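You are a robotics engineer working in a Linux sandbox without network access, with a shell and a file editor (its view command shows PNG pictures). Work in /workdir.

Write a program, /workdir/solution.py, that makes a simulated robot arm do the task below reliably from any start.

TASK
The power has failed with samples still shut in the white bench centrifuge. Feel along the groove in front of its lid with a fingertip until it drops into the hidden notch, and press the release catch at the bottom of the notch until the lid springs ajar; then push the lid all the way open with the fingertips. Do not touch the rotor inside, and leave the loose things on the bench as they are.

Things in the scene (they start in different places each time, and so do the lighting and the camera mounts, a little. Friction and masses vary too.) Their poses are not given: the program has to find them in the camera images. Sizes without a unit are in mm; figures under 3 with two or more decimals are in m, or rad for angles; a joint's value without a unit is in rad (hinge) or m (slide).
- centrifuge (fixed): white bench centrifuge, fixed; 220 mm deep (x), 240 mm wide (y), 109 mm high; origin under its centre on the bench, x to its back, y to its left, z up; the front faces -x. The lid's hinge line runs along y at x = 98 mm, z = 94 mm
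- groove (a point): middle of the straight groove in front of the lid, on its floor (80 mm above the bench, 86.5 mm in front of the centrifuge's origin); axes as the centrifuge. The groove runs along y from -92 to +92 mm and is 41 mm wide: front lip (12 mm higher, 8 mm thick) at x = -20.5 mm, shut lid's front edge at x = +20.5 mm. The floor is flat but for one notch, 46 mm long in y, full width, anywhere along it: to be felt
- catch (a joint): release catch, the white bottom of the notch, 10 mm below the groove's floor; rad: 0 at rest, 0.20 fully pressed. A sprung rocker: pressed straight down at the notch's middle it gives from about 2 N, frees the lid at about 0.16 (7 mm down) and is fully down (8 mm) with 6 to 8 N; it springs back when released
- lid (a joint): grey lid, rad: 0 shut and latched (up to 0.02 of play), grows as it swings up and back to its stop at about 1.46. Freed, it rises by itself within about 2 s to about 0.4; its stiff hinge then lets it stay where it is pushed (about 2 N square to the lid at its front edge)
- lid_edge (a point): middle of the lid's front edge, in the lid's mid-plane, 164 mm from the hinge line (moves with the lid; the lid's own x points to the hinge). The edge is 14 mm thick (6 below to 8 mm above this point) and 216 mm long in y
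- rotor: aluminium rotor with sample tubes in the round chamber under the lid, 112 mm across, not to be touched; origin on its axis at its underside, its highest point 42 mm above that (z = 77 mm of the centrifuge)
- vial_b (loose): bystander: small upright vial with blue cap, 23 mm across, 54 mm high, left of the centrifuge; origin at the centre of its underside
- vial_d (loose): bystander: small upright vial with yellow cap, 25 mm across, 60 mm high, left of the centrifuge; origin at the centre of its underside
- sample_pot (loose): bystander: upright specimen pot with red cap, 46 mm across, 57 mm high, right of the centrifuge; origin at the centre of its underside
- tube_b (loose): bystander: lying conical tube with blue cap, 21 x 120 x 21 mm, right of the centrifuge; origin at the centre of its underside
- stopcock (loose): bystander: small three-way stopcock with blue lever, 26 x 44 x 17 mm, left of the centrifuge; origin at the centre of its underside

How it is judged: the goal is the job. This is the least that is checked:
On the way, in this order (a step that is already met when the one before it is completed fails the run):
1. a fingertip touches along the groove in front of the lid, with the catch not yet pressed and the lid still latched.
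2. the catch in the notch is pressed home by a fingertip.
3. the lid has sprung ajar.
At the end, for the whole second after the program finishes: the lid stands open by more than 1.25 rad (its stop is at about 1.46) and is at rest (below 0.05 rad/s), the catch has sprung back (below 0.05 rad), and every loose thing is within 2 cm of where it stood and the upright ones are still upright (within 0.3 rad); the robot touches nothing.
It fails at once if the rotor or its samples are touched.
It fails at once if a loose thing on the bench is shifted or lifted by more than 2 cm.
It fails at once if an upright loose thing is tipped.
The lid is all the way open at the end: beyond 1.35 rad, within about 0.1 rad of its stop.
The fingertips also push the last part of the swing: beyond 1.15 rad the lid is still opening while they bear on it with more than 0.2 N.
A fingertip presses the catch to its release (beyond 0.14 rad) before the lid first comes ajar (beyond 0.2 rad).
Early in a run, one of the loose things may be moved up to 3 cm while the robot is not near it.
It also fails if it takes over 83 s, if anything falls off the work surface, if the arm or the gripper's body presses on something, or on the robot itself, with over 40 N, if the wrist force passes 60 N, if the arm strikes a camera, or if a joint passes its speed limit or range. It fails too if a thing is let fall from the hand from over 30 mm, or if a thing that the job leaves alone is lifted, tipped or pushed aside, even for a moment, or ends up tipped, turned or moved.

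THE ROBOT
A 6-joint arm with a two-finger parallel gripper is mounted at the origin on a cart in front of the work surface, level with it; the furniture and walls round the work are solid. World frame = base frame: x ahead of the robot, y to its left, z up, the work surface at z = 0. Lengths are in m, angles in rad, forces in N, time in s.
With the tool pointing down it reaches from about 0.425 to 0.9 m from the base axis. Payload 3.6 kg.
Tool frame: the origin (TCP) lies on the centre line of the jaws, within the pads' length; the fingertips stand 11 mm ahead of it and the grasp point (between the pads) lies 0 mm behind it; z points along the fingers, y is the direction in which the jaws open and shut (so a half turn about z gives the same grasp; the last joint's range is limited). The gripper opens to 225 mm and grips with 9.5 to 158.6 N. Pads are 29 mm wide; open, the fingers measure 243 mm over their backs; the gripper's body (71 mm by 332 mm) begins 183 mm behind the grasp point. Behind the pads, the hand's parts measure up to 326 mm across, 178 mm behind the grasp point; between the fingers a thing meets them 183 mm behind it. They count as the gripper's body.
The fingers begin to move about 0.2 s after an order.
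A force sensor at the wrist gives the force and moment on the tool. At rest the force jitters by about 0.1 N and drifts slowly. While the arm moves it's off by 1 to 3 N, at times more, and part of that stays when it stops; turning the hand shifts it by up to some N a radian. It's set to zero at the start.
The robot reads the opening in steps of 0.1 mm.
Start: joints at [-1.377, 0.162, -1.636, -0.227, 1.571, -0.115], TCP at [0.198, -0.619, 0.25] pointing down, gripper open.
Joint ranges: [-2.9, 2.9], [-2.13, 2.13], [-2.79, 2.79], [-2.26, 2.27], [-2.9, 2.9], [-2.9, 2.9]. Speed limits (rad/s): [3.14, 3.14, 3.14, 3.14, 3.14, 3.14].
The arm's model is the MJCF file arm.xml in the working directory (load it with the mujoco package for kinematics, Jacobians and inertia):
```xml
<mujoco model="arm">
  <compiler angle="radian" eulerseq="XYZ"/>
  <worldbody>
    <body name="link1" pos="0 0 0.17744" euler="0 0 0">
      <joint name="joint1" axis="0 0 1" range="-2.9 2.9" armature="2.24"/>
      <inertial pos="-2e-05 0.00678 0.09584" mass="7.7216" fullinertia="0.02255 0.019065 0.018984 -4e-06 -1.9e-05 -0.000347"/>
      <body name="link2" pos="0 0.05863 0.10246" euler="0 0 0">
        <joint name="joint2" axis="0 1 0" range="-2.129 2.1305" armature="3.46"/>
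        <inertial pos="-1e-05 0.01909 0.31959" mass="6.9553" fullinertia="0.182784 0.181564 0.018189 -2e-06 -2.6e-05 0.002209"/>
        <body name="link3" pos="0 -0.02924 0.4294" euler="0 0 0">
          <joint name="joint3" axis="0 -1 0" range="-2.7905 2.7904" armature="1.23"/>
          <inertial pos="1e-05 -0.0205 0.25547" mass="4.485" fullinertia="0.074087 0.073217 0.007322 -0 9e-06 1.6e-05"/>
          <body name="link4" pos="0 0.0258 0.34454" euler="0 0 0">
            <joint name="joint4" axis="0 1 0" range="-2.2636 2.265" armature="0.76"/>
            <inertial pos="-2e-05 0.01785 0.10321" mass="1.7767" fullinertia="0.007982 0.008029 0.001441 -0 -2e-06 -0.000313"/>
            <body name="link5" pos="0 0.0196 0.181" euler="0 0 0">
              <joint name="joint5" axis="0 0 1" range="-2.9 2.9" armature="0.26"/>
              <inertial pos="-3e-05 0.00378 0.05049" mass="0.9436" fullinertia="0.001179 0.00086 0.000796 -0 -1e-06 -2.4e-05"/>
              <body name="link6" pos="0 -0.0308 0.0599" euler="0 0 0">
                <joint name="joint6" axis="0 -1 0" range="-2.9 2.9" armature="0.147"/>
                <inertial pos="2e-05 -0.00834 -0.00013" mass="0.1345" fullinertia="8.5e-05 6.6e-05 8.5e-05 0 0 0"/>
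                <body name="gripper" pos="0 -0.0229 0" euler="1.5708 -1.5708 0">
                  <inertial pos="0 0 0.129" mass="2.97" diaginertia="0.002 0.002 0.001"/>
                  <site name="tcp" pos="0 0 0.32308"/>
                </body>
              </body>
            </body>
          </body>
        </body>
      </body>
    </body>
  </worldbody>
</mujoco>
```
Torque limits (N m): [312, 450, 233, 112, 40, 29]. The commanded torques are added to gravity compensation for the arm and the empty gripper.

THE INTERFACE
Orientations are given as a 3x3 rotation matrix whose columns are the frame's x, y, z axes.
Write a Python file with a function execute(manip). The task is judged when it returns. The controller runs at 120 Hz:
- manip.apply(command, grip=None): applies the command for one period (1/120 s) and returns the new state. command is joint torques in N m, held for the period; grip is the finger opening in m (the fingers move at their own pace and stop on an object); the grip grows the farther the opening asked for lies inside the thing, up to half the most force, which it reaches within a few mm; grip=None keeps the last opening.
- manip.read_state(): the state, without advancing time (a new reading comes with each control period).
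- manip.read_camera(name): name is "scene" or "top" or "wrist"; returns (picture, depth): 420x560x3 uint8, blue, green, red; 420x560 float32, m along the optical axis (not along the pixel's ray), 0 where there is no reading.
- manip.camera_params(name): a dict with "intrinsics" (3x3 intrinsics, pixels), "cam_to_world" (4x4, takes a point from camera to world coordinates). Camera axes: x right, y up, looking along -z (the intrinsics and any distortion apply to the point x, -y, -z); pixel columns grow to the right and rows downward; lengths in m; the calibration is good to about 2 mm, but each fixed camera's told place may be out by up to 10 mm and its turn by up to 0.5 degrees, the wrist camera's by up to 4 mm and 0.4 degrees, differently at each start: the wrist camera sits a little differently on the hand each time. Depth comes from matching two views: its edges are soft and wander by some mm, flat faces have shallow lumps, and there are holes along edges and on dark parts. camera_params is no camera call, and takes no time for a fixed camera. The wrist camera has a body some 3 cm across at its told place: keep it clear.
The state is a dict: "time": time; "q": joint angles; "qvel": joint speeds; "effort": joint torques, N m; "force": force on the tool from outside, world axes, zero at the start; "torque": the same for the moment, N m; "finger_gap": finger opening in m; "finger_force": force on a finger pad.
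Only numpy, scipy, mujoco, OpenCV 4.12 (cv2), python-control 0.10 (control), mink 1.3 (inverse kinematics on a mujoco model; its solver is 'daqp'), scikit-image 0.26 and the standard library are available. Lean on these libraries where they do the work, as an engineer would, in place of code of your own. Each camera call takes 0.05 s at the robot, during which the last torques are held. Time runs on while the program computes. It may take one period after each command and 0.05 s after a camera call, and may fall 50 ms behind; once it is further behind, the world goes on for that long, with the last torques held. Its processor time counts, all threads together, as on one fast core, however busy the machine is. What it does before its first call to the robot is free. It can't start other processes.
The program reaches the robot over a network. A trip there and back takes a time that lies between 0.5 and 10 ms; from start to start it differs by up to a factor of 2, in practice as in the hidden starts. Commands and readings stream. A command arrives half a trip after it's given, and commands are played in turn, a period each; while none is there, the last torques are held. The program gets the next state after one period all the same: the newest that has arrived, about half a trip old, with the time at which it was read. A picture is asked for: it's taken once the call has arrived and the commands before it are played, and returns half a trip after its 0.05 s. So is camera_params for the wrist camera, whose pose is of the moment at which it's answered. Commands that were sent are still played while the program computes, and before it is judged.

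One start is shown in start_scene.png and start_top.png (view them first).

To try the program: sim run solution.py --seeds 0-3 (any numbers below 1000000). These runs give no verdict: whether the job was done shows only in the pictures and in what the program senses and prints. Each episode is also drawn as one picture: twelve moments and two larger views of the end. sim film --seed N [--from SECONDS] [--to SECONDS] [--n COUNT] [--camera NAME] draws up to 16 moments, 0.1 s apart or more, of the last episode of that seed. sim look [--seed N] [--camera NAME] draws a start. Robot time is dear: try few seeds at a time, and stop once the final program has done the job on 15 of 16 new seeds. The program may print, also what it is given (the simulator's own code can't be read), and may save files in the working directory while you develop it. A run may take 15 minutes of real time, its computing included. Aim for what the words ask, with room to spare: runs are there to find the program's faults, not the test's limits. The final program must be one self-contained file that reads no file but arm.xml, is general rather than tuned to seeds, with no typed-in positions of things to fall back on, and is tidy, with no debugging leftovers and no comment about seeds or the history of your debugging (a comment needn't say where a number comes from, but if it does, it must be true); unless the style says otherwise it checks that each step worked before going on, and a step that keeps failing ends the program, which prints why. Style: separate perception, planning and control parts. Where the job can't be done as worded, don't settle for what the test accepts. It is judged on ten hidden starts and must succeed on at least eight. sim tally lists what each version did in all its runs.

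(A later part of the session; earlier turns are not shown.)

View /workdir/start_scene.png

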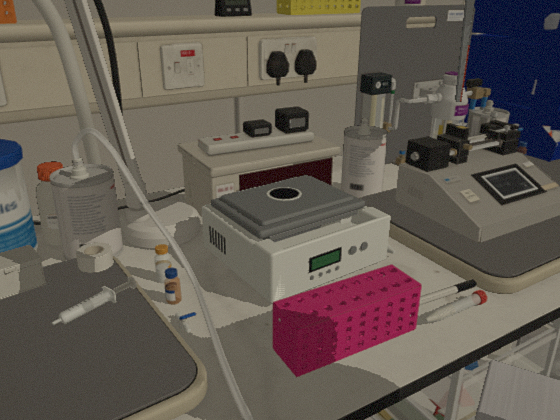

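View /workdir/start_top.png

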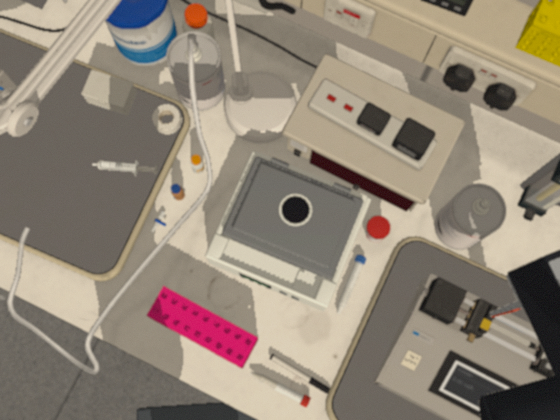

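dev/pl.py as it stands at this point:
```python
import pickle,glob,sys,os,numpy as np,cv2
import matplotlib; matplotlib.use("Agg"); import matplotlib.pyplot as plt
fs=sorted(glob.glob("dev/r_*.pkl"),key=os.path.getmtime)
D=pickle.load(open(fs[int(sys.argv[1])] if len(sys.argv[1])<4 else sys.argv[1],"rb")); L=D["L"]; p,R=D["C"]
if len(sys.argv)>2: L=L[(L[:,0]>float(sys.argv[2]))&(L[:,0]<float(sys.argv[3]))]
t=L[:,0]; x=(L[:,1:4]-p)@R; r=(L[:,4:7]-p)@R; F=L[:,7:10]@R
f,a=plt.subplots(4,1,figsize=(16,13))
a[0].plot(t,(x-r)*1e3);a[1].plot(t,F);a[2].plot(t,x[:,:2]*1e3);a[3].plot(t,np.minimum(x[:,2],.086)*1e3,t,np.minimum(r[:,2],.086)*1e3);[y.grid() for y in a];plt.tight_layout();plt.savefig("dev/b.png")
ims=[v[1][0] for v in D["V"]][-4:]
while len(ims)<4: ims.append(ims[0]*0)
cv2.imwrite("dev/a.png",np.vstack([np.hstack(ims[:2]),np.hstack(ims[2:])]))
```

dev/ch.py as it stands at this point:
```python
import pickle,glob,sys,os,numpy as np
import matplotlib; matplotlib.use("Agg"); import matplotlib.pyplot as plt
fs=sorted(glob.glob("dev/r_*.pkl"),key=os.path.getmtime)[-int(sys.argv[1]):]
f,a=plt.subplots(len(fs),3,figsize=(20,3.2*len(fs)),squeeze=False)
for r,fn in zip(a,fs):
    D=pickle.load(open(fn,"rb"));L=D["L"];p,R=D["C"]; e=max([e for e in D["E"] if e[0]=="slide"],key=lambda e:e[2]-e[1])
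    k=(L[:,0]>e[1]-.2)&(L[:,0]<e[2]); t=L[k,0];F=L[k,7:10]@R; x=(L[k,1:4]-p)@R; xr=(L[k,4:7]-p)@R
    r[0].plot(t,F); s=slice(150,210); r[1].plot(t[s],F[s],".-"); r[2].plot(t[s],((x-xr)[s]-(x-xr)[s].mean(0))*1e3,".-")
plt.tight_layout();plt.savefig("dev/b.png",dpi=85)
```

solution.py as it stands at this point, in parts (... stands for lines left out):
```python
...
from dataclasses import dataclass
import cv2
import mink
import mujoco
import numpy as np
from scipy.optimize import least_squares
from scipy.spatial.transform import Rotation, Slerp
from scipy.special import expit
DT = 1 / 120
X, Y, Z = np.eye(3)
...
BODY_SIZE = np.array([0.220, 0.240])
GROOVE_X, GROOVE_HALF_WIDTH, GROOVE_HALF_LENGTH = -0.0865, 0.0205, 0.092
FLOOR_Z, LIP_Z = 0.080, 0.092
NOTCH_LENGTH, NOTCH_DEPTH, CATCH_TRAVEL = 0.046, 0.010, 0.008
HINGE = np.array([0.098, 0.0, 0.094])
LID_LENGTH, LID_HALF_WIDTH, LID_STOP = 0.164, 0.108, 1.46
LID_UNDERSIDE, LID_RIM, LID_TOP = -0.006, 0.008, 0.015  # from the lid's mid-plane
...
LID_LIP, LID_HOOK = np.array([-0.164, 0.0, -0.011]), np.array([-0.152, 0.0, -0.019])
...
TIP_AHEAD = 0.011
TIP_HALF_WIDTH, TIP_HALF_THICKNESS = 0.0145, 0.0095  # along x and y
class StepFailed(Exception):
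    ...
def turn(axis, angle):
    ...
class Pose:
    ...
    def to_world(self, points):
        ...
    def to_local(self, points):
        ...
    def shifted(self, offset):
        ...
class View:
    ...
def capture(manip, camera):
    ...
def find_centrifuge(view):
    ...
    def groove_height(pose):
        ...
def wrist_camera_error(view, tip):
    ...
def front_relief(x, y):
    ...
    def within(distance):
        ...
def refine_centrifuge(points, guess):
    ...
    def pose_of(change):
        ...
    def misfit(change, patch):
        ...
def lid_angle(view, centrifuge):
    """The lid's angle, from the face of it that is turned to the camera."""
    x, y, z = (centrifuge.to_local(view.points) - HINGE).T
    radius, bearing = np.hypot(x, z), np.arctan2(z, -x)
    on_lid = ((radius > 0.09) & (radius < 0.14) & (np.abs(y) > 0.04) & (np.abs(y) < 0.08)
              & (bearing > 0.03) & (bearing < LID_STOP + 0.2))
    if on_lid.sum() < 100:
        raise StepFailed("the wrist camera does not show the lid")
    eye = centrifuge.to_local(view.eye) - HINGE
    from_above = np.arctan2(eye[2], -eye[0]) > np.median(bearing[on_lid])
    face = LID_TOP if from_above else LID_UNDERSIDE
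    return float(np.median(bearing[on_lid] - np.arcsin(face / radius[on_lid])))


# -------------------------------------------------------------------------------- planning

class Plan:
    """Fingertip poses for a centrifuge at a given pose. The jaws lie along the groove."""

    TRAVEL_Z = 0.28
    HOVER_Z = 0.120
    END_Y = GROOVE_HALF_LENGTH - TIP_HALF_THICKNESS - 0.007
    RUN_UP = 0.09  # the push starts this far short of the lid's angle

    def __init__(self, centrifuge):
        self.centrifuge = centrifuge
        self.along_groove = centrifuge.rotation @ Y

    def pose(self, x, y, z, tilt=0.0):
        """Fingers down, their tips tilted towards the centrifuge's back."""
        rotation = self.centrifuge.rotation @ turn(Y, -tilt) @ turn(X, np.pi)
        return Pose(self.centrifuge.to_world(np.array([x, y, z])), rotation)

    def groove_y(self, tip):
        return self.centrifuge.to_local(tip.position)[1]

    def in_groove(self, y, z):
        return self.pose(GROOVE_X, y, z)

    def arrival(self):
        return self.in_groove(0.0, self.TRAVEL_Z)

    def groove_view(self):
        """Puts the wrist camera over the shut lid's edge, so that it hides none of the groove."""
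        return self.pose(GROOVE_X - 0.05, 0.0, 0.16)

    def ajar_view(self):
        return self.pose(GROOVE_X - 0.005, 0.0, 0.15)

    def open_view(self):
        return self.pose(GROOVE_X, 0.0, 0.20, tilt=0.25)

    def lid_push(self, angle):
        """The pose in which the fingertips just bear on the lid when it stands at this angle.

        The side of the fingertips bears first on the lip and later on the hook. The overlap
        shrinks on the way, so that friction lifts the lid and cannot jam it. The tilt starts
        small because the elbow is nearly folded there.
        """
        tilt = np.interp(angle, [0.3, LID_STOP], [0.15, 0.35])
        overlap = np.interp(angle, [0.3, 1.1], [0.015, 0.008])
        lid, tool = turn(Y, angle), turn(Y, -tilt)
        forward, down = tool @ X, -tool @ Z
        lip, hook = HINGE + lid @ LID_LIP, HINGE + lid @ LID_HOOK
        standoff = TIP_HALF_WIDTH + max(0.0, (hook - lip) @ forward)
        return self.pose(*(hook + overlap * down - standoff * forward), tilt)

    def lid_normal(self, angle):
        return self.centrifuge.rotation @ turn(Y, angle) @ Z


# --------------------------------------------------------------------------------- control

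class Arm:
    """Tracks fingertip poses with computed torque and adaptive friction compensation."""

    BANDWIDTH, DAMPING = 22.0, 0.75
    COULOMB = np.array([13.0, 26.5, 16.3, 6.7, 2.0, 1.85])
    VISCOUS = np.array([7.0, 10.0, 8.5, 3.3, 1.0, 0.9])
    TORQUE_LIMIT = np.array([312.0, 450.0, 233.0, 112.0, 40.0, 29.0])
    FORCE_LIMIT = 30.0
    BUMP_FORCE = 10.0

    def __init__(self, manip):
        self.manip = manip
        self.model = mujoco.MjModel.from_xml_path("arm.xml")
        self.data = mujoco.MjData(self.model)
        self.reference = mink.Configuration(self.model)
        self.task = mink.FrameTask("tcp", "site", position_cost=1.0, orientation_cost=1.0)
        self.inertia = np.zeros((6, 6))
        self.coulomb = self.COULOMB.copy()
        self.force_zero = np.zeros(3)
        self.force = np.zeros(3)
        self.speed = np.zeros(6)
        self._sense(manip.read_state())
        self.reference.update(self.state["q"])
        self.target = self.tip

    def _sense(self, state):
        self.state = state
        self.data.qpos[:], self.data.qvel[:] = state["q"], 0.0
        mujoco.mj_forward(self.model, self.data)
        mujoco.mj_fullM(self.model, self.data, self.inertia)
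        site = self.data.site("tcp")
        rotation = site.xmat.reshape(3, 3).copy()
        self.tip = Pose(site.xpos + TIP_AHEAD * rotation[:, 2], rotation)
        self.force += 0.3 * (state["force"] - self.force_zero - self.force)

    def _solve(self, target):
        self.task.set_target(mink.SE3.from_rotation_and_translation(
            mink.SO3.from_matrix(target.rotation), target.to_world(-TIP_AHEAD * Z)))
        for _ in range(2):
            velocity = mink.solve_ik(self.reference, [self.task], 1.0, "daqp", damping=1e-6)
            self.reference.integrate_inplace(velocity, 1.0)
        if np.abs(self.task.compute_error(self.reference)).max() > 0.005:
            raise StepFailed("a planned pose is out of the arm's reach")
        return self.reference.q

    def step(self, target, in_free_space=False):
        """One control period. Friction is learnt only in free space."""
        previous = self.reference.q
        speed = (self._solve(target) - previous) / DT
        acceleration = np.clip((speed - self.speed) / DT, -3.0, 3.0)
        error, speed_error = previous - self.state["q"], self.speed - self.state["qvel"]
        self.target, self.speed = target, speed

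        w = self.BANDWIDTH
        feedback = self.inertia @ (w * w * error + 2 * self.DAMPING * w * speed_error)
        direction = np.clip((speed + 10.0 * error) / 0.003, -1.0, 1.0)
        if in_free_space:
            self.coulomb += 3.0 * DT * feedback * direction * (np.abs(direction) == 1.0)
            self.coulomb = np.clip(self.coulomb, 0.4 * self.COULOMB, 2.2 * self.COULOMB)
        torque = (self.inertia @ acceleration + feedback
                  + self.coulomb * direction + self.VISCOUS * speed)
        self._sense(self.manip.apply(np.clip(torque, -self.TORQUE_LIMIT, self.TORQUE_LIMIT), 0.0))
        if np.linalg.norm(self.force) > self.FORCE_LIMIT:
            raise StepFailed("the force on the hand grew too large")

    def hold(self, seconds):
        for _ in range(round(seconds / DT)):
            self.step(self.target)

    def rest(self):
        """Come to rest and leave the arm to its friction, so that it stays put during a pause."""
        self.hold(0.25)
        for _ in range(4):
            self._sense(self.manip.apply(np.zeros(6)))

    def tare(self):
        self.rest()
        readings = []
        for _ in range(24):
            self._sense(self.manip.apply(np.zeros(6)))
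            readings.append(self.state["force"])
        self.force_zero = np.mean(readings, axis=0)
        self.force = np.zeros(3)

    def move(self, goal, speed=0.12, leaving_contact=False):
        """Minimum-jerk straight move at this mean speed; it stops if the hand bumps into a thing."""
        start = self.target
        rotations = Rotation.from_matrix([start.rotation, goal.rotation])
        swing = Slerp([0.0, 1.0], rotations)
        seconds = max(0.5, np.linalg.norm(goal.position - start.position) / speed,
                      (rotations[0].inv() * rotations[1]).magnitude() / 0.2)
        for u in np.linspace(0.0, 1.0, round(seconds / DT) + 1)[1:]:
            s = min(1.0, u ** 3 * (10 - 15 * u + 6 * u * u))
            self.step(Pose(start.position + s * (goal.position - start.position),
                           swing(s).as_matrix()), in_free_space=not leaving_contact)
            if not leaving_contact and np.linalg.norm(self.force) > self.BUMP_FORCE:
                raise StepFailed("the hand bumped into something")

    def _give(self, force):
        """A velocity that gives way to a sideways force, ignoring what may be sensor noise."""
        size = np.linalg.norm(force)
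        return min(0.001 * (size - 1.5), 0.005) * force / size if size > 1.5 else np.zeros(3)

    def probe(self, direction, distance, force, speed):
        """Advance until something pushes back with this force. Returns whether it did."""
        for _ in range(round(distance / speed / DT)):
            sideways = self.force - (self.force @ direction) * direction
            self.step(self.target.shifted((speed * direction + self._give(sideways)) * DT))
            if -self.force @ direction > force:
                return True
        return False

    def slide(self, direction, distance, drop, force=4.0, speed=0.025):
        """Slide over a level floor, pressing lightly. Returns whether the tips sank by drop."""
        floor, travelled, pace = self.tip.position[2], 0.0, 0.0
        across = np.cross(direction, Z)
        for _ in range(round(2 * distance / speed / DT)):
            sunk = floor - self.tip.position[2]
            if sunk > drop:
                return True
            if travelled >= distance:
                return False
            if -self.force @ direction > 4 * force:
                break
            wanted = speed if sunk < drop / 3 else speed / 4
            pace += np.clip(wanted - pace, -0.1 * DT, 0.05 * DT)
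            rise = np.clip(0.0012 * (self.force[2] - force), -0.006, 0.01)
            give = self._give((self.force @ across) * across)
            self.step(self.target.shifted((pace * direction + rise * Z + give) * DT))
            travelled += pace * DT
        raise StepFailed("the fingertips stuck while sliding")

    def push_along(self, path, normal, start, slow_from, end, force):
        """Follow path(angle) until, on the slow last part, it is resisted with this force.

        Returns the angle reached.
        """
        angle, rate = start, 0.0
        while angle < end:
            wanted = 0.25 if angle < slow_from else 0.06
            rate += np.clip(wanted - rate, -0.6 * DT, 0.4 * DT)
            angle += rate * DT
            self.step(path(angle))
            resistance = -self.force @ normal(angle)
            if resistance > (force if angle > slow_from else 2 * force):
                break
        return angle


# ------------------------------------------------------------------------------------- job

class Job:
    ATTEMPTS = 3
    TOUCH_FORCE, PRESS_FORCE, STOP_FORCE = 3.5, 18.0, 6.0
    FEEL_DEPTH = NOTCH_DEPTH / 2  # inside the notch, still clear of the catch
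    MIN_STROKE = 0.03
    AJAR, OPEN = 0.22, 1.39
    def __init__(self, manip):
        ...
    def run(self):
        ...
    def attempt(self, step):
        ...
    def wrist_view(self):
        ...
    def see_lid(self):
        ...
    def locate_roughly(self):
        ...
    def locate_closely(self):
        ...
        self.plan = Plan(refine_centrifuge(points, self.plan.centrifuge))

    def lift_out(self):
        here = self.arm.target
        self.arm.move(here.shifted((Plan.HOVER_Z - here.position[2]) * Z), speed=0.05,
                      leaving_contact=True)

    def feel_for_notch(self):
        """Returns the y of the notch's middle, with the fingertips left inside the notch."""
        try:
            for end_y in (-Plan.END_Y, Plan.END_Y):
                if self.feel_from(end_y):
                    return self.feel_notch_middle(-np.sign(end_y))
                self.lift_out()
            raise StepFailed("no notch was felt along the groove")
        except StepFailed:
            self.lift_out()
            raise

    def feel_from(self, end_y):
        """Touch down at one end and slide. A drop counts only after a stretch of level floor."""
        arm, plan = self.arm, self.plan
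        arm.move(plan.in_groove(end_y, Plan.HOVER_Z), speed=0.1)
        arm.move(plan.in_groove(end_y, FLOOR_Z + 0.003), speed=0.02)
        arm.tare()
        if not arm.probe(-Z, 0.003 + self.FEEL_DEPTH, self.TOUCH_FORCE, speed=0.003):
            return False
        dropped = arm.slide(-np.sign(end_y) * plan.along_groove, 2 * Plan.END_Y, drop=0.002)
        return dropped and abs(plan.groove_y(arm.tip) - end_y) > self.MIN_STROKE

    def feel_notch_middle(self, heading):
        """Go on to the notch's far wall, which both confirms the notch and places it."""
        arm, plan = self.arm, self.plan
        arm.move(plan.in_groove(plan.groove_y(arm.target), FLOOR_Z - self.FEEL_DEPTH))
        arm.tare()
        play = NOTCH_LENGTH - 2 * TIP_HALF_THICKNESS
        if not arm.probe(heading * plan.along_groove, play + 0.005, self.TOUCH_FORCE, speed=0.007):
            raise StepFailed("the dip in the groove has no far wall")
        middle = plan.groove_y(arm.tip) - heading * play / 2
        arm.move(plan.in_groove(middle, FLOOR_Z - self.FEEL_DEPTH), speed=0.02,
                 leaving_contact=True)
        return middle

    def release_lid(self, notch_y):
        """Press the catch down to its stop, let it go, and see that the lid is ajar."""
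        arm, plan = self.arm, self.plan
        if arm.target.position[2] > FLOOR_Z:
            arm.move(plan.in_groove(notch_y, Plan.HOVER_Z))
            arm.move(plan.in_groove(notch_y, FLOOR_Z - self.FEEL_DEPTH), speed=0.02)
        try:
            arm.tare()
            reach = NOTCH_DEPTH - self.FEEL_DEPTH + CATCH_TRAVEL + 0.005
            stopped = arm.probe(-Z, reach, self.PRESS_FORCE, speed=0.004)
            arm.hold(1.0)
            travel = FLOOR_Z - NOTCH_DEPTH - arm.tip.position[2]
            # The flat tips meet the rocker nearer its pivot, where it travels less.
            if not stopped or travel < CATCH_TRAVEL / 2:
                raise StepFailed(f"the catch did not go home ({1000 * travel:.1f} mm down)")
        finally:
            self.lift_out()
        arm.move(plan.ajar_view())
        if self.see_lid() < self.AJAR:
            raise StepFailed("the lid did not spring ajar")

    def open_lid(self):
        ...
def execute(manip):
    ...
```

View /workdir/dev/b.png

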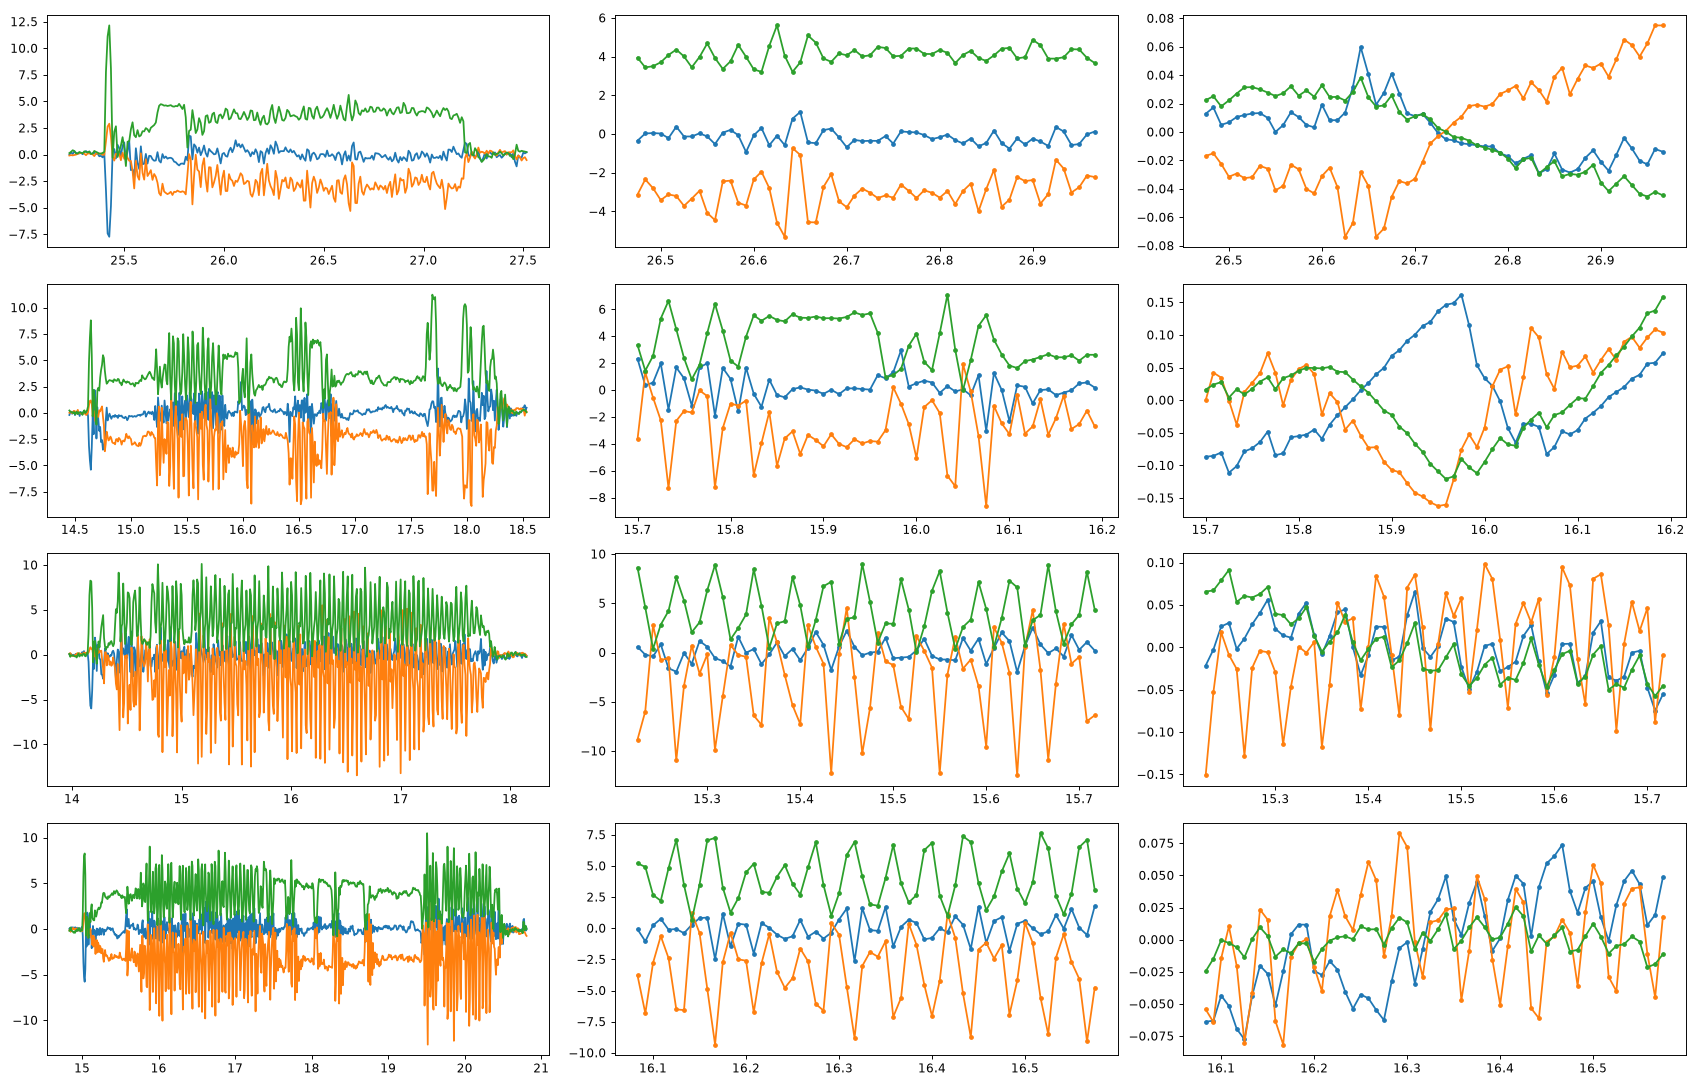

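```bash
cd /workdir; cat solution.py > dev/e3.py; cat >> dev/e3.py <<'E'
def _feel(self):
    arm,plan=self.arm,self.plan
    for lean,v,f in ((0,.012,4),(0,.025,2.5),(.06,.025,4),(.15,.025,4),(-.03,.025,4),(.15,.02,3)):
        def P(z):
            p=plan.in_groove(-.068,z+abs(lean)*.0095); return Pose(p.position,turn(plan.centrifuge.rotation@X,-lean)@p.rotation)
        arm.move(P(FLOOR_Z+.003),speed=0.04,leaving_contact=True); arm.tare(); arm.probe(-Z,.006,3.5,.003)
        arm.slide(plan.along_groove,.045,.002,f,v); arm.move(arm.target.shifted(.004*Z),leaving_contact=True)
    self.lift_out(); raise StepFailed("end of experiment")
Job.feel_for_notch=_feel; Job.ATTEMPTS=1
E
cat dev/wrap.py >> dev/e3.py; sim run dev/e3.py --seeds 3;  python dev/pl.py -1 6 99
```

View /workdir/dev/b.png

```text
seed 3: ran (43.07 s)
  peaks (forces smoothed over 0.04 s; joint_speed as a share of its limit): {'wrist_N': 8.25, 'joint_speed': 0.22}
  printed:
    giving up: end of experiment
    /workdir/dev/r_22518579.pkl [ 0.4897 -0.281   0.    ] -0.558 cam [-0.0013 -0.0009  0.    ] Fc [13.  26.6 16.5  6.7  2.   1.9]
    locate_roughly 0.0 ; locate_closely 5.5 ; probe 9.8 1.0; slide 13.7 0.0; probe 16.8 1.0; slide 18.8 0.0; probe 22.0 1.0; slide 24.1 0.0; probe 27.4 1.0; slide 29.5 0.0; probe 32.7 1.0; slide 34.8 0.0; probe 38.1 1.0; slide 40.5 0.0
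seed 3 drawn, picture: /workdir/pics/film_8_3.png
1 run
```

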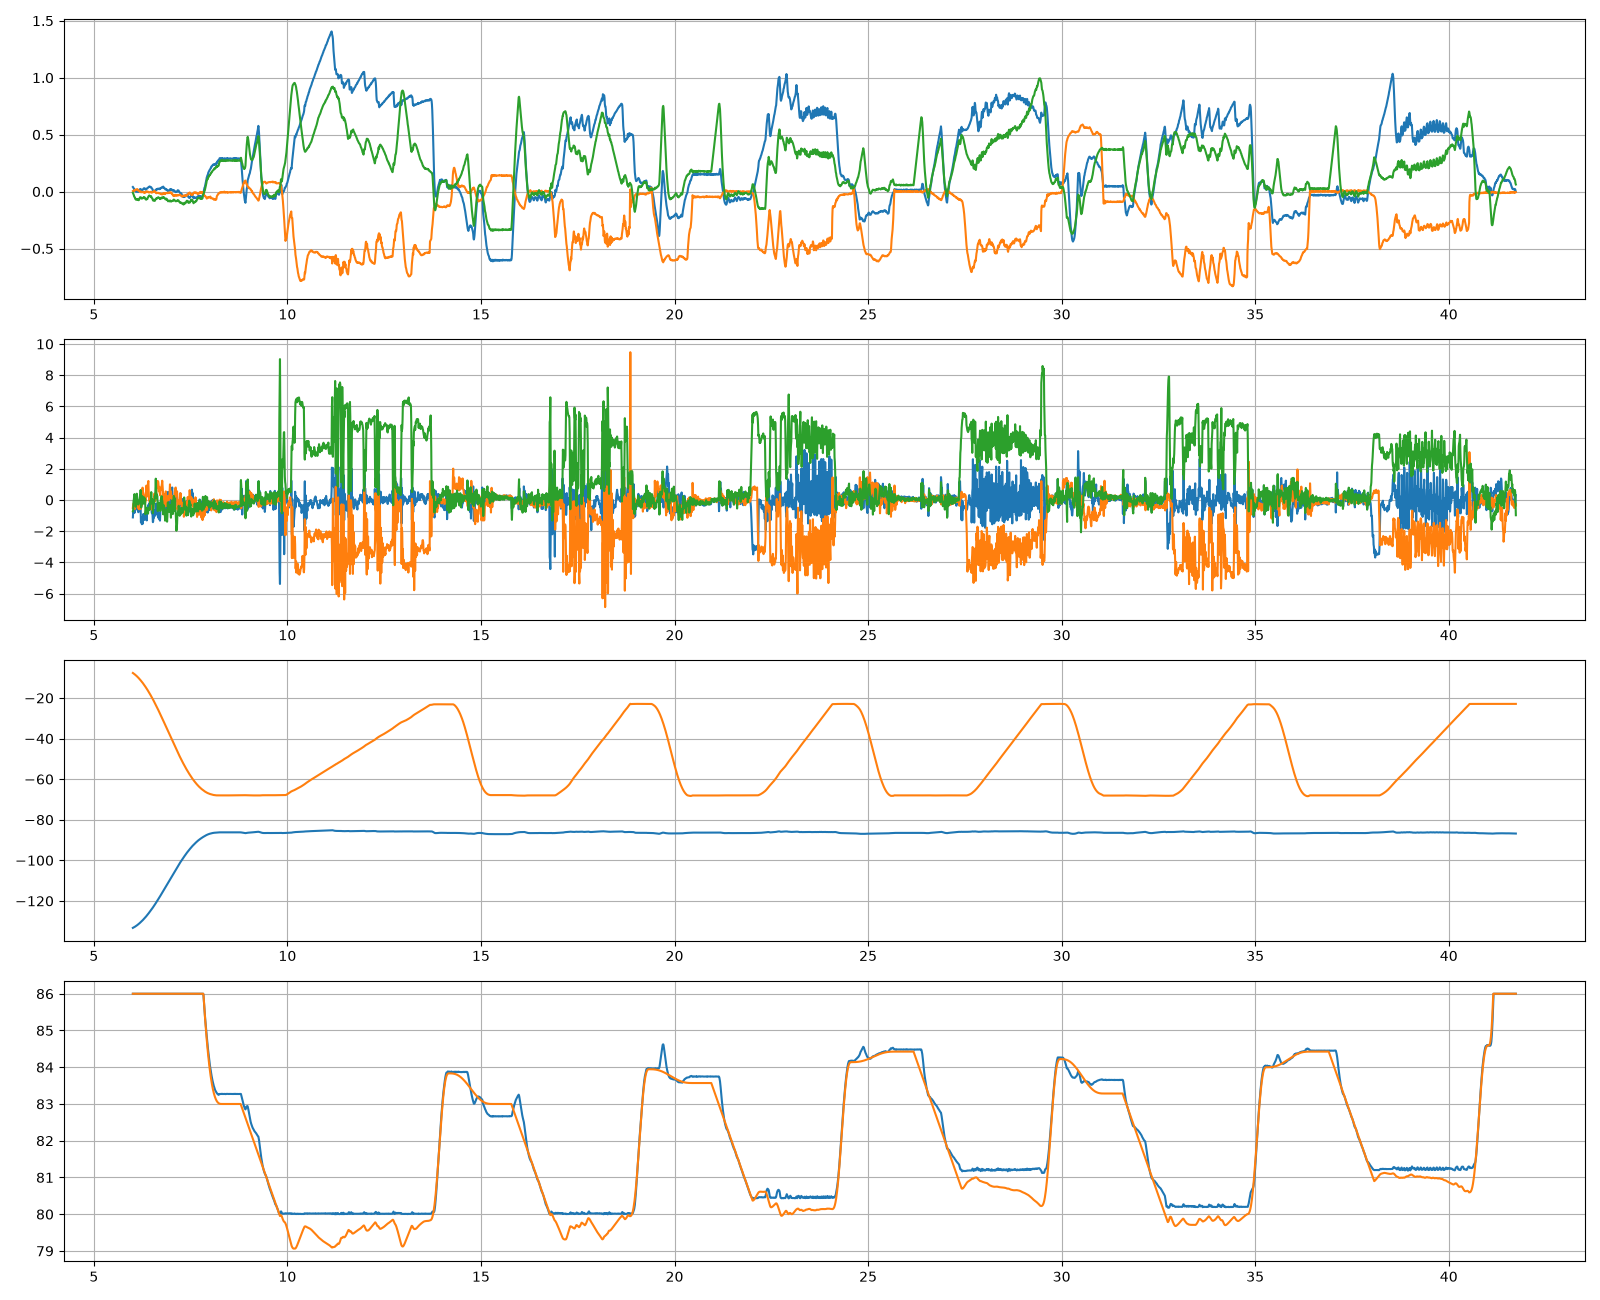

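```bash
cd /workdir; python - <<'E'
s=open("solution.py").read()
def rep(a,b):
    global s
    assert s.count(a)==1,a; s=s.replace(a,b)
rep("""    RUN_UP =""","""    LEAN = 0.15
    RUN_UP =""")
rep("""    def arrival(self):""",'''    def trailing(self, y, z, heading):
        """In the groove, leaning into the slide so that the tips trail and do not judder."""
        upright = self.in_groove(y, z + TIP_HALF_THICKNESS * np.sin(self.LEAN))
        return Pose(upright.position, upright.rotation @ turn(X, -heading * self.LEAN))

    def arrival(self):''')
rep('''    def slide(self, direction, distance, drop, force=4.0, speed=0.025):
        """Slide over a level floor, pressing lightly. Returns whether the tips sank by drop."""
        floor, travelled, pace = self.tip.position[2], 0.0, 0.0
''','''    def slide(self, direction, distance, floor, drop, force=4.0, speed=0.025):
        """Slide over a level floor, pressing lightly. Returns whether the tips sank by drop."""
        travelled, pace = 0.0, 0.0
''')
rep("sunk < drop / 3","sunk < drop / 4")
a=s.index("    def feel_for_notch"); b=s.index("    def release_lid")
s=s[:a]+'''    def feel_for_notch(self):
        """Returns the y of the notch's middle, with the fingertips left inside the notch."""
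        try:
            for heading in (1, -1):
                if self.feel_along(heading):
                    return self.feel_notch_middle(heading)
                self.lift_out()
            raise StepFailed("no notch was felt along the groove")
        except StepFailed:
            self.lift_out()
            raise

    def feel_along(self, heading):
        """Touch down at one end and slide. A drop counts only after a stretch of level floor."""
        arm, plan = self.arm, self.plan
        start_y, standoff = -heading * Plan.END_Y, 0.003
        arm.move(plan.trailing(start_y, Plan.HOVER_Z, heading), speed=0.08)
        arm.move(plan.trailing(start_y, FLOOR_Z + standoff, heading), speed=0.02)
        arm.tare()
        if not arm.probe(-Z, standoff + self.FEEL_DEPTH, self.TOUCH_FORCE, speed=0.003):
            return False
        dropped = arm.slide(heading * plan.along_groove, 2 * Plan.END_Y, FLOOR_Z, drop=0.003)
        return dropped and abs(plan.groove_y(arm.tip) - start_y) > self.MIN_STROKE

    def feel_notch_middle(self, heading):
        """Go on to the notch's far wall, which both confirms the notch and places it."""
        arm, plan = self.arm, self.plan
        play = NOTCH_LENGTH - 2 * TIP_HALF_THICKNESS
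        start_y = plan.groove_y(arm.target) + heading * 0.005
        arm.move(plan.in_groove(start_y, FLOOR_Z - self.FEEL_DEPTH))
        arm.tare()
        met_wall = arm.probe(heading * plan.along_groove, play, self.TOUCH_FORCE, speed=0.007)
        if not met_wall or abs(plan.groove_y(arm.tip) - start_y) < play / 4:
            raise StepFailed("the dip in the groove is not as long as the notch")
        middle = plan.groove_y(arm.tip) - heading * play / 2
        arm.move(plan.in_groove(middle, FLOOR_Z - self.FEEL_DEPTH), speed=0.02,
                 leaving_contact=True)
        return middle

'''+s[b:]
rep("""        if arm.target.position[2] > FLOOR_Z:""","""        over_catch = plan.in_groove(notch_y, FLOOR_Z - self.FEEL_DEPTH)
        if arm.target.position[2] > FLOOR_Z:""")
rep("arm.move(plan.in_groove(notch_y, FLOOR_Z - self.FEEL_DEPTH), speed=0.02)","arm.move(over_catch, speed=0.02)")
rep("""        finally:
            self.lift_out()
        arm.move(plan.ajar_view())""","""        finally:
            arm.move(over_catch, speed=0.02, leaving_contact=True)
            self.lift_out()
        arm.move(plan.ajar_view(), speed=0.08)""")
rep("MIN_STROKE = 0.03","MIN_STROKE = 0.04")
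open("solution.py","w").write(s)
E
sed -i 's/"feel_from"/"feel_along"/' dev/wrap.py
cat > dev/clr.py <<'E'
import sys,pickle,glob,numpy as np,os
sys.path.insert(0,"/workdir"); import solution as S
class M:
    def __init__(s,v): s.v=v
    def camera_params(s,c): return s.v[2]
    def read_camera(s,c): return s.v[1]
for fn in sorted(glob.glob("dev/r_*.pkl"),key=os.path.getmtime)[-int(sys.argv[1]):]:
    D=pickle.load(open(fn,"rb")); C=S.Pose(*D["C"]); pl=S.Plan(C)
    P=S.capture(M(D["V"][0]),"").points; l=C.to_local(P); P=P[(P[:,2]>.13)&((l[:,1]>-.33)|(P[:,2]<.22))]
    o=[]
    for n,p in dict(a=pl.trailing(-.075,.08,1),b=pl.trailing(.075,.08,1),c=pl.trailing(.075,.08,-1),d=pl.trailing(-.075,.08,-1),press=pl.in_groove(-.069,.062),arr=pl.arrival(),push=pl.lid_push(1.5),p1=pl.lid_push(1.),view=pl.open_view()).items():
        q=p.to_local(P); d=np.linalg.norm(np.maximum(np.abs(q-[0,0,-.26])-[.036,.166,.07],0),axis=1); o.append("%s %.0f"%(n,np.sort(d)[10]*1e3))
    print(o, (S.Plan(C).trailing(0,.08,1).rotation[:,2]@C.rotation).round(2))
E
python dev/clr.py 5; python dev/mock.py 0 3 4 5 6 8 9
```

```text
['a 116', 'b 71', 'c 130', 'd 46', 'press 82', 'arr 112', 'push 117', 'p1 119', 'view 116'] [ 0.   -0.15 -0.99]
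['a 132', 'b 87', 'c 147', 'd 75', 'press 96', 'arr 129', 'push 136', 'p1 137', 'view 133'] [-0.   -0.15 -0.99]
['a 154', 'b 55', 'c 115', 'd 100', 'press 114', 'arr 76', 'push 91', 'p1 90', 'view 83'] [ 0.   -0.15 -0.99]
['a 144', 'b 65', 'c 130', 'd 82', 'press 102', 'arr 114', 'push 115', 'p1 117', 'view 127'] [ 0.   -0.15 -0.99]
['a 132', 'b 87', 'c 147', 'd 75', 'press 96', 'arr 129', 'push 136', 'p1 137', 'view 133'] [-0.   -0.15 -0.99]
the lid stands open at 1.42 rad
0 lag 0 notch 0.019 t 36.2 Fmax [14.9 12.1 31.9] err [2.2 1.5 2.1] catch 0.200 lid 1.419 [0.99 1.02 0.99 1.02 1.   1.01]
the lid stands open at 1.43 rad
3 lag 0 notch -0.057 t 45.1 Fmax [45.4 11.4 68.5] err [2.3 1.3 2.2] catch 0.200 lid 1.431 [1.   1.   1.02 1.02 1.02 1.  ]
the lid stands open at 1.42 rad
4 lag 1 notch 0.061 t 38.0 Fmax [11.3 13.1 20.1] err [2.2 1.2 2.1] catch 0.200 lid 1.417 [1.   1.   1.03 1.03 1.   1.01]
the lid stands open at 1.44 rad
5 lag 1 notch 0.042 t 36.4 Fmax [12.4 17.  20.8] err [2.2 1.3 2.2] catch 0.200 lid 1.435 [1.   0.99 1.05 1.04 1.   1.  ]
the lid stands open at 1.43 rad
6 lag 0 notch 0.005 t 35.7 Fmax [21.7  9.4 40.3] err [2.2 1.  2.2] catch 0.200 lid 1.435 [1.01 0.98 1.04 1.03 1.   0.99]
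the lid stands open at 1.42 rad
8 lag 1 notch -0.024 t 44.3 Fmax [38.2 20.5 37.8] err [2.2 1.4 2.1] catch 0.200 lid 1.423 [0.99 0.98 1.   1.04 1.   1.  ]
the lid stands open at 1.42 rad
9 lag 2 notch 0.051 t 37.6 Fmax [22.1 11.  35.4] err [2.1 1.1 2. ] catch 0.200 lid 1.418 [1.   0.98 1.02 1.05 1.   1.  ]
```

```bash
cd /workdir; cat solution.py dev/wrap.py > dev/e4.py; sim run dev/e4.py --seeds 5-8; python - <<'E'
import pickle,glob,os,numpy as np
import matplotlib; matplotlib.use("Agg"); import matplotlib.pyplot as plt
fs=sorted(glob.glob("dev/r_*.pkl"),key=os.path.getmtime)[-4:]
f,a=plt.subplots(8,1,figsize=(18,16))
for i,fn in enumerate(fs):
    D=pickle.load(open(fn,"rb"));L=D["L"];p,R=D["C"];L=L[L[:,0]>7];x=(L[:,1:4]-p)@R
    a[2*i].plot(L[:,0],L[:,7:10]@R);a[2*i].set_title(fn);a[2*i+1].plot(L[:,0],np.minimum(x[:,2]*1e3-80,6),L[:,0],x[:,1]*100,L[:,0],np.clip(x[:,0]*1e3+86.5,-8,8));a[2*i+1].grid()
plt.tight_layout();plt.savefig("dev/b.png")
E
```

View /workdir/dev/b.png

```text
seed 5: ran (39.76 s)
  peaks (forces smoothed over 0.04 s; joint_speed as a share of its limit): {'wrist_N': 19.24, 'joint_speed': 0.36}
  printed:
    the lid stands open at 1.47 rad
    /workdir/dev/r_22533678.pkl [ 0.4801 -0.2774  0.    ] -0.576 cam [0.002  0.0004 0.    ] Fc [13.  25.4 16.6  6.7  1.8  1.9]
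    locate_roughly 0.0 ; locate_closely 5.3 ; probe 10.1 1.0; slide 16.1 1.0; feel_along 16.1 1.0; probe 20.2 1.0; feel_notch_middle 20.9 0.068; probe 24.8 1.0; see_lid 28.7 0.416; release_lid 28.7 ; see_lid 29.0 0.416; push_along 36.4 1.5; see_lid 38.4 1.475; open_lid 38.4 
seed 6: ran (35.83 s)
  peaks (forces smoothed over 0.04 s; joint_speed as a share of its limit): {'wrist_N': 18.5, 'joint_speed': 0.36}
  printed:
    the lid stands open at 1.48 rad
    /workdir/dev/r_22533343.pkl [ 0.5096 -0.2351  0.    ] -0.496 cam [-0.002   0.0003  0.    ] Fc [13.  25.5 16.6  6.7  1.9  1.9]
    locate_roughly 0.0 ; locate_closely 5.8 ; probe 10.5 1.0; slide 12.7 1.0; feel_along 12.7 1.0; probe 16.9 1.0; feel_notch_middle 17.6 -0.023; probe 21.5 1.0; see_lid 24.9 0.443; release_lid 24.9 ; see_lid 25.2 0.443; push_along 32.5 1.5; see_lid 34.5 1.478; open_lid 34.5 
seed 7: ran (39.55 s)
  peaks (forces smoothed over 0.04 s; joint_speed as a share of its limit): {'wrist_N': 18.98, 'joint_speed': 0.37}
  printed:
    the lid stands open at 1.49 rad
    /workdir/dev/r_22533634.pkl [ 0.4852 -0.2647  0.    ] -0.695 cam [-0.0022 -0.0018  0.    ] Fc [13.  25.5 16.6  6.7  1.9  1.9]
    locate_roughly 0.0 ; locate_closely 5.1 ; probe 9.9 1.0; slide 15.9 1.0; feel_along 15.9 1.0; probe 20.1 1.0; feel_notch_middle 20.7 0.069; probe 24.7 1.0; see_lid 28.5 0.427; release_lid 28.5 ; see_lid 28.9 0.427; push_along 36.2 1.5; see_lid 38.2 1.486; open_lid 38.2 
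seed 8: ran (35.72 s)
  peaks (forces smoothed over 0.04 s; joint_speed as a share of its limit): {'wrist_N': 18.5, 'joint_speed': 0.37}
  printed:
    the lid stands open at 1.48 rad
    /workdir/dev/r_22533387.pkl [ 0.5178 -0.2496  0.    ] -0.573 cam [-0.0025 -0.0018  0.    ] Fc [15.1 25.7 16.6  6.7  1.8  2.1]
    locate_roughly 0.0 ; locate_closely 5.3 ; probe 10.1 1.0; slide 12.5 1.0; feel_along 12.5 1.0; probe 16.7 1.0; feel_notch_middle 17.4 -0.022; probe 21.3 1.0; see_lid 24.7 0.432; release_lid 24.7 ; see_lid 25.1 0.432; push_along 32.3 1.5; see_lid 34.4 1.48; open_lid 34.4 
seed 5 drawn, picture: /workdir/pics/film_12_5.png
seed 6 drawn, picture: /workdir/pics/film_12_6.png
seed 7 drawn, picture: /workdir/pics/film_12_7.png
seed 8 drawn, picture: /workdir/pics/film_12_8.png
4 run
```

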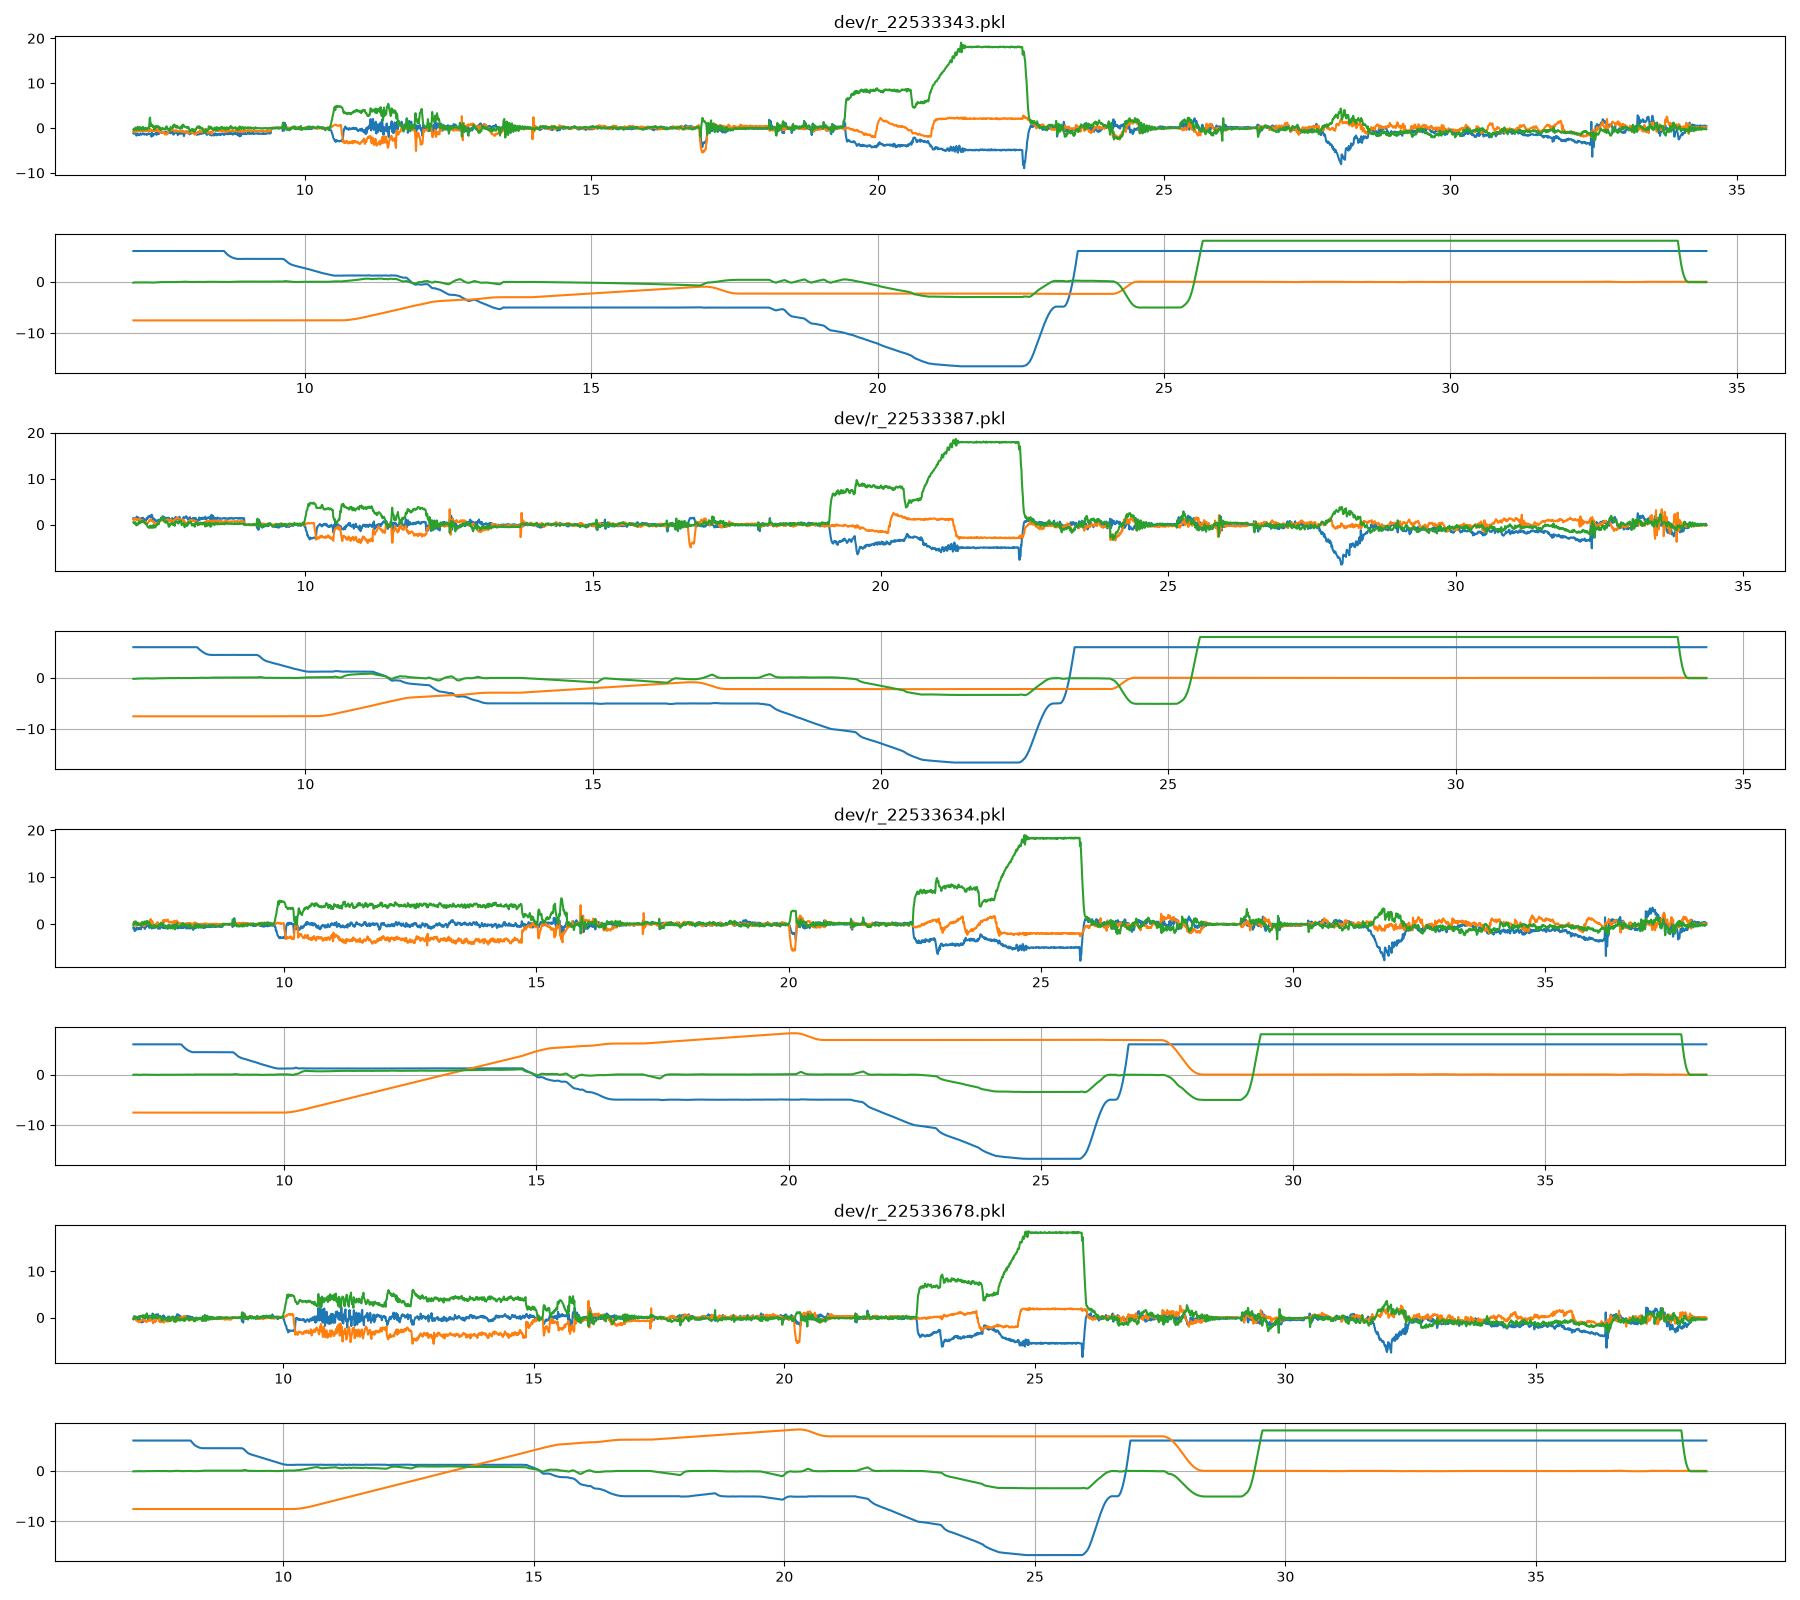

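```bash
cd /workdir; sed -i 's/MIN_STROKE = 0.04/MIN_STROKE = 0.03/' solution.py; sed -n '/^class Job/,$p' solution.py | head -60; python -m pyflakes solution.py 2>&1 | head -3; sim run solution.py --seeds 100-105
```

```text
class Job:
    ATTEMPTS = 3
    TOUCH_FORCE, PRESS_FORCE, STOP_FORCE = 3.5, 18.0, 6.0
    FEEL_DEPTH = NOTCH_DEPTH / 2  # inside the notch, still clear of the catch
    MIN_STROKE = 0.03
    AJAR, OPEN = 0.22, 1.39

    def __init__(self, manip):
        self.manip = manip
        self.arm = Arm(manip)
        self.plan = None
        self.camera_error = np.zeros(3)

    def run(self):
        self.attempt(self.locate_roughly)
        self.arm.move(self.arm.target.shifted(0.04 * Z))
        self.arm.move(self.plan.arrival(), speed=0.15)
        self.attempt(self.locate_closely)
        notch_y = self.attempt(self.feel_for_notch)
        self.attempt(lambda: self.release_lid(notch_y))
        self.attempt(self.open_lid)

    def attempt(self, step):
        for tries_left in reversed(range(self.ATTEMPTS)):
            try:
                return step()
            except StepFailed as failure:
                if not tries_left:
                    raise
                print(f"trying again: {failure}")

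    def wrist_view(self):
        self.arm.rest()
        view = capture(self.manip, "wrist")
        error = self.arm.tip.rotation @ self.camera_error
        return View(view.points - error, view.colours, view.eye - error)

    def see_lid(self):
        return lid_angle(self.wrist_view(), self.plan.centrifuge)

    def locate_roughly(self):
        self.plan = Plan(find_centrifuge(capture(self.manip, "top")))

    def locate_closely(self):
        self.arm.move(self.plan.groove_view())
        self.arm.rest()
        view = capture(self.manip, "wrist")
        self.camera_error = wrist_camera_error(view, self.arm.tip)
        points = view.points - self.arm.tip.rotation @ self.camera_error
        self.plan = Plan(refine_centrifuge(points, self.plan.centrifuge))

    def lift_out(self):
        here = self.arm.target
        self.arm.move(here.shifted((Plan.HOVER_Z - here.position[2]) * Z), speed=0.05,
                      leaving_contact=True)

    def feel_for_notch(self):
        """Returns the y of the notch's middle, with the fingertips left inside the notch."""
        try:
            for heading in (1, -1):
seed 100: ran (37.93 s)
  peaks (forces smoothed over 0.04 s; joint_speed as a share of its limit): {'wrist_N': 18.86, 'joint_speed': 0.36}
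  printed:
    the lid stands open at 1.47 rad
seed 101: ran (40.44 s)
  peaks (forces smoothed over 0.04 s; joint_speed as a share of its limit): {'wrist_N': 19.12, 'joint_speed': 0.36}
  printed:
    the lid stands open at 1.48 rad
seed 102: ran (38.37 s)
  peaks (forces smoothed over 0.04 s; joint_speed as a share of its limit): {'wrist_N': 19.04, 'joint_speed': 0.35}
  printed:
    the lid stands open at 1.48 rad
seed 103: ran (8.36 s)
  peaks (forces smoothed over 0.04 s; joint_speed as a share of its limit): {'wrist_N': 3.06, 'joint_speed': 0.22}
  printed:
    trying again: the wrist camera does not show the finger pads
    trying again: the wrist camera does not show the finger pads
    giving up: the wrist camera does not show the finger pads
seed 104: ran (40.42 s)
  peaks (forces smoothed over 0.04 s; joint_speed as a share of its limit): {'wrist_N': 18.82, 'joint_speed': 0.37}
  printed:
    the lid stands open at 1.48 rad
seed 105: ran (36.38 s)
  peaks (forces smoothed over 0.04 s; joint_speed as a share of its limit): {'wrist_N': 18.85, 'joint_speed': 0.36}
  printed:
    the lid stands open at 1.48 rad
seed 100 drawn, picture: /workdir/pics/film_18_100.png
seed 101 drawn, picture: /workdir/pics/film_18_101.png
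seed 102 drawn, picture: /workdir/pics/film_18_102.png
seed 103 drawn, picture: /workdir/pics/film_18_103.png
seed 104 drawn, picture: /workdir/pics/film_18_104.png
seed 105 drawn, picture: /workdir/pics/film_18_105.png
6 run
```

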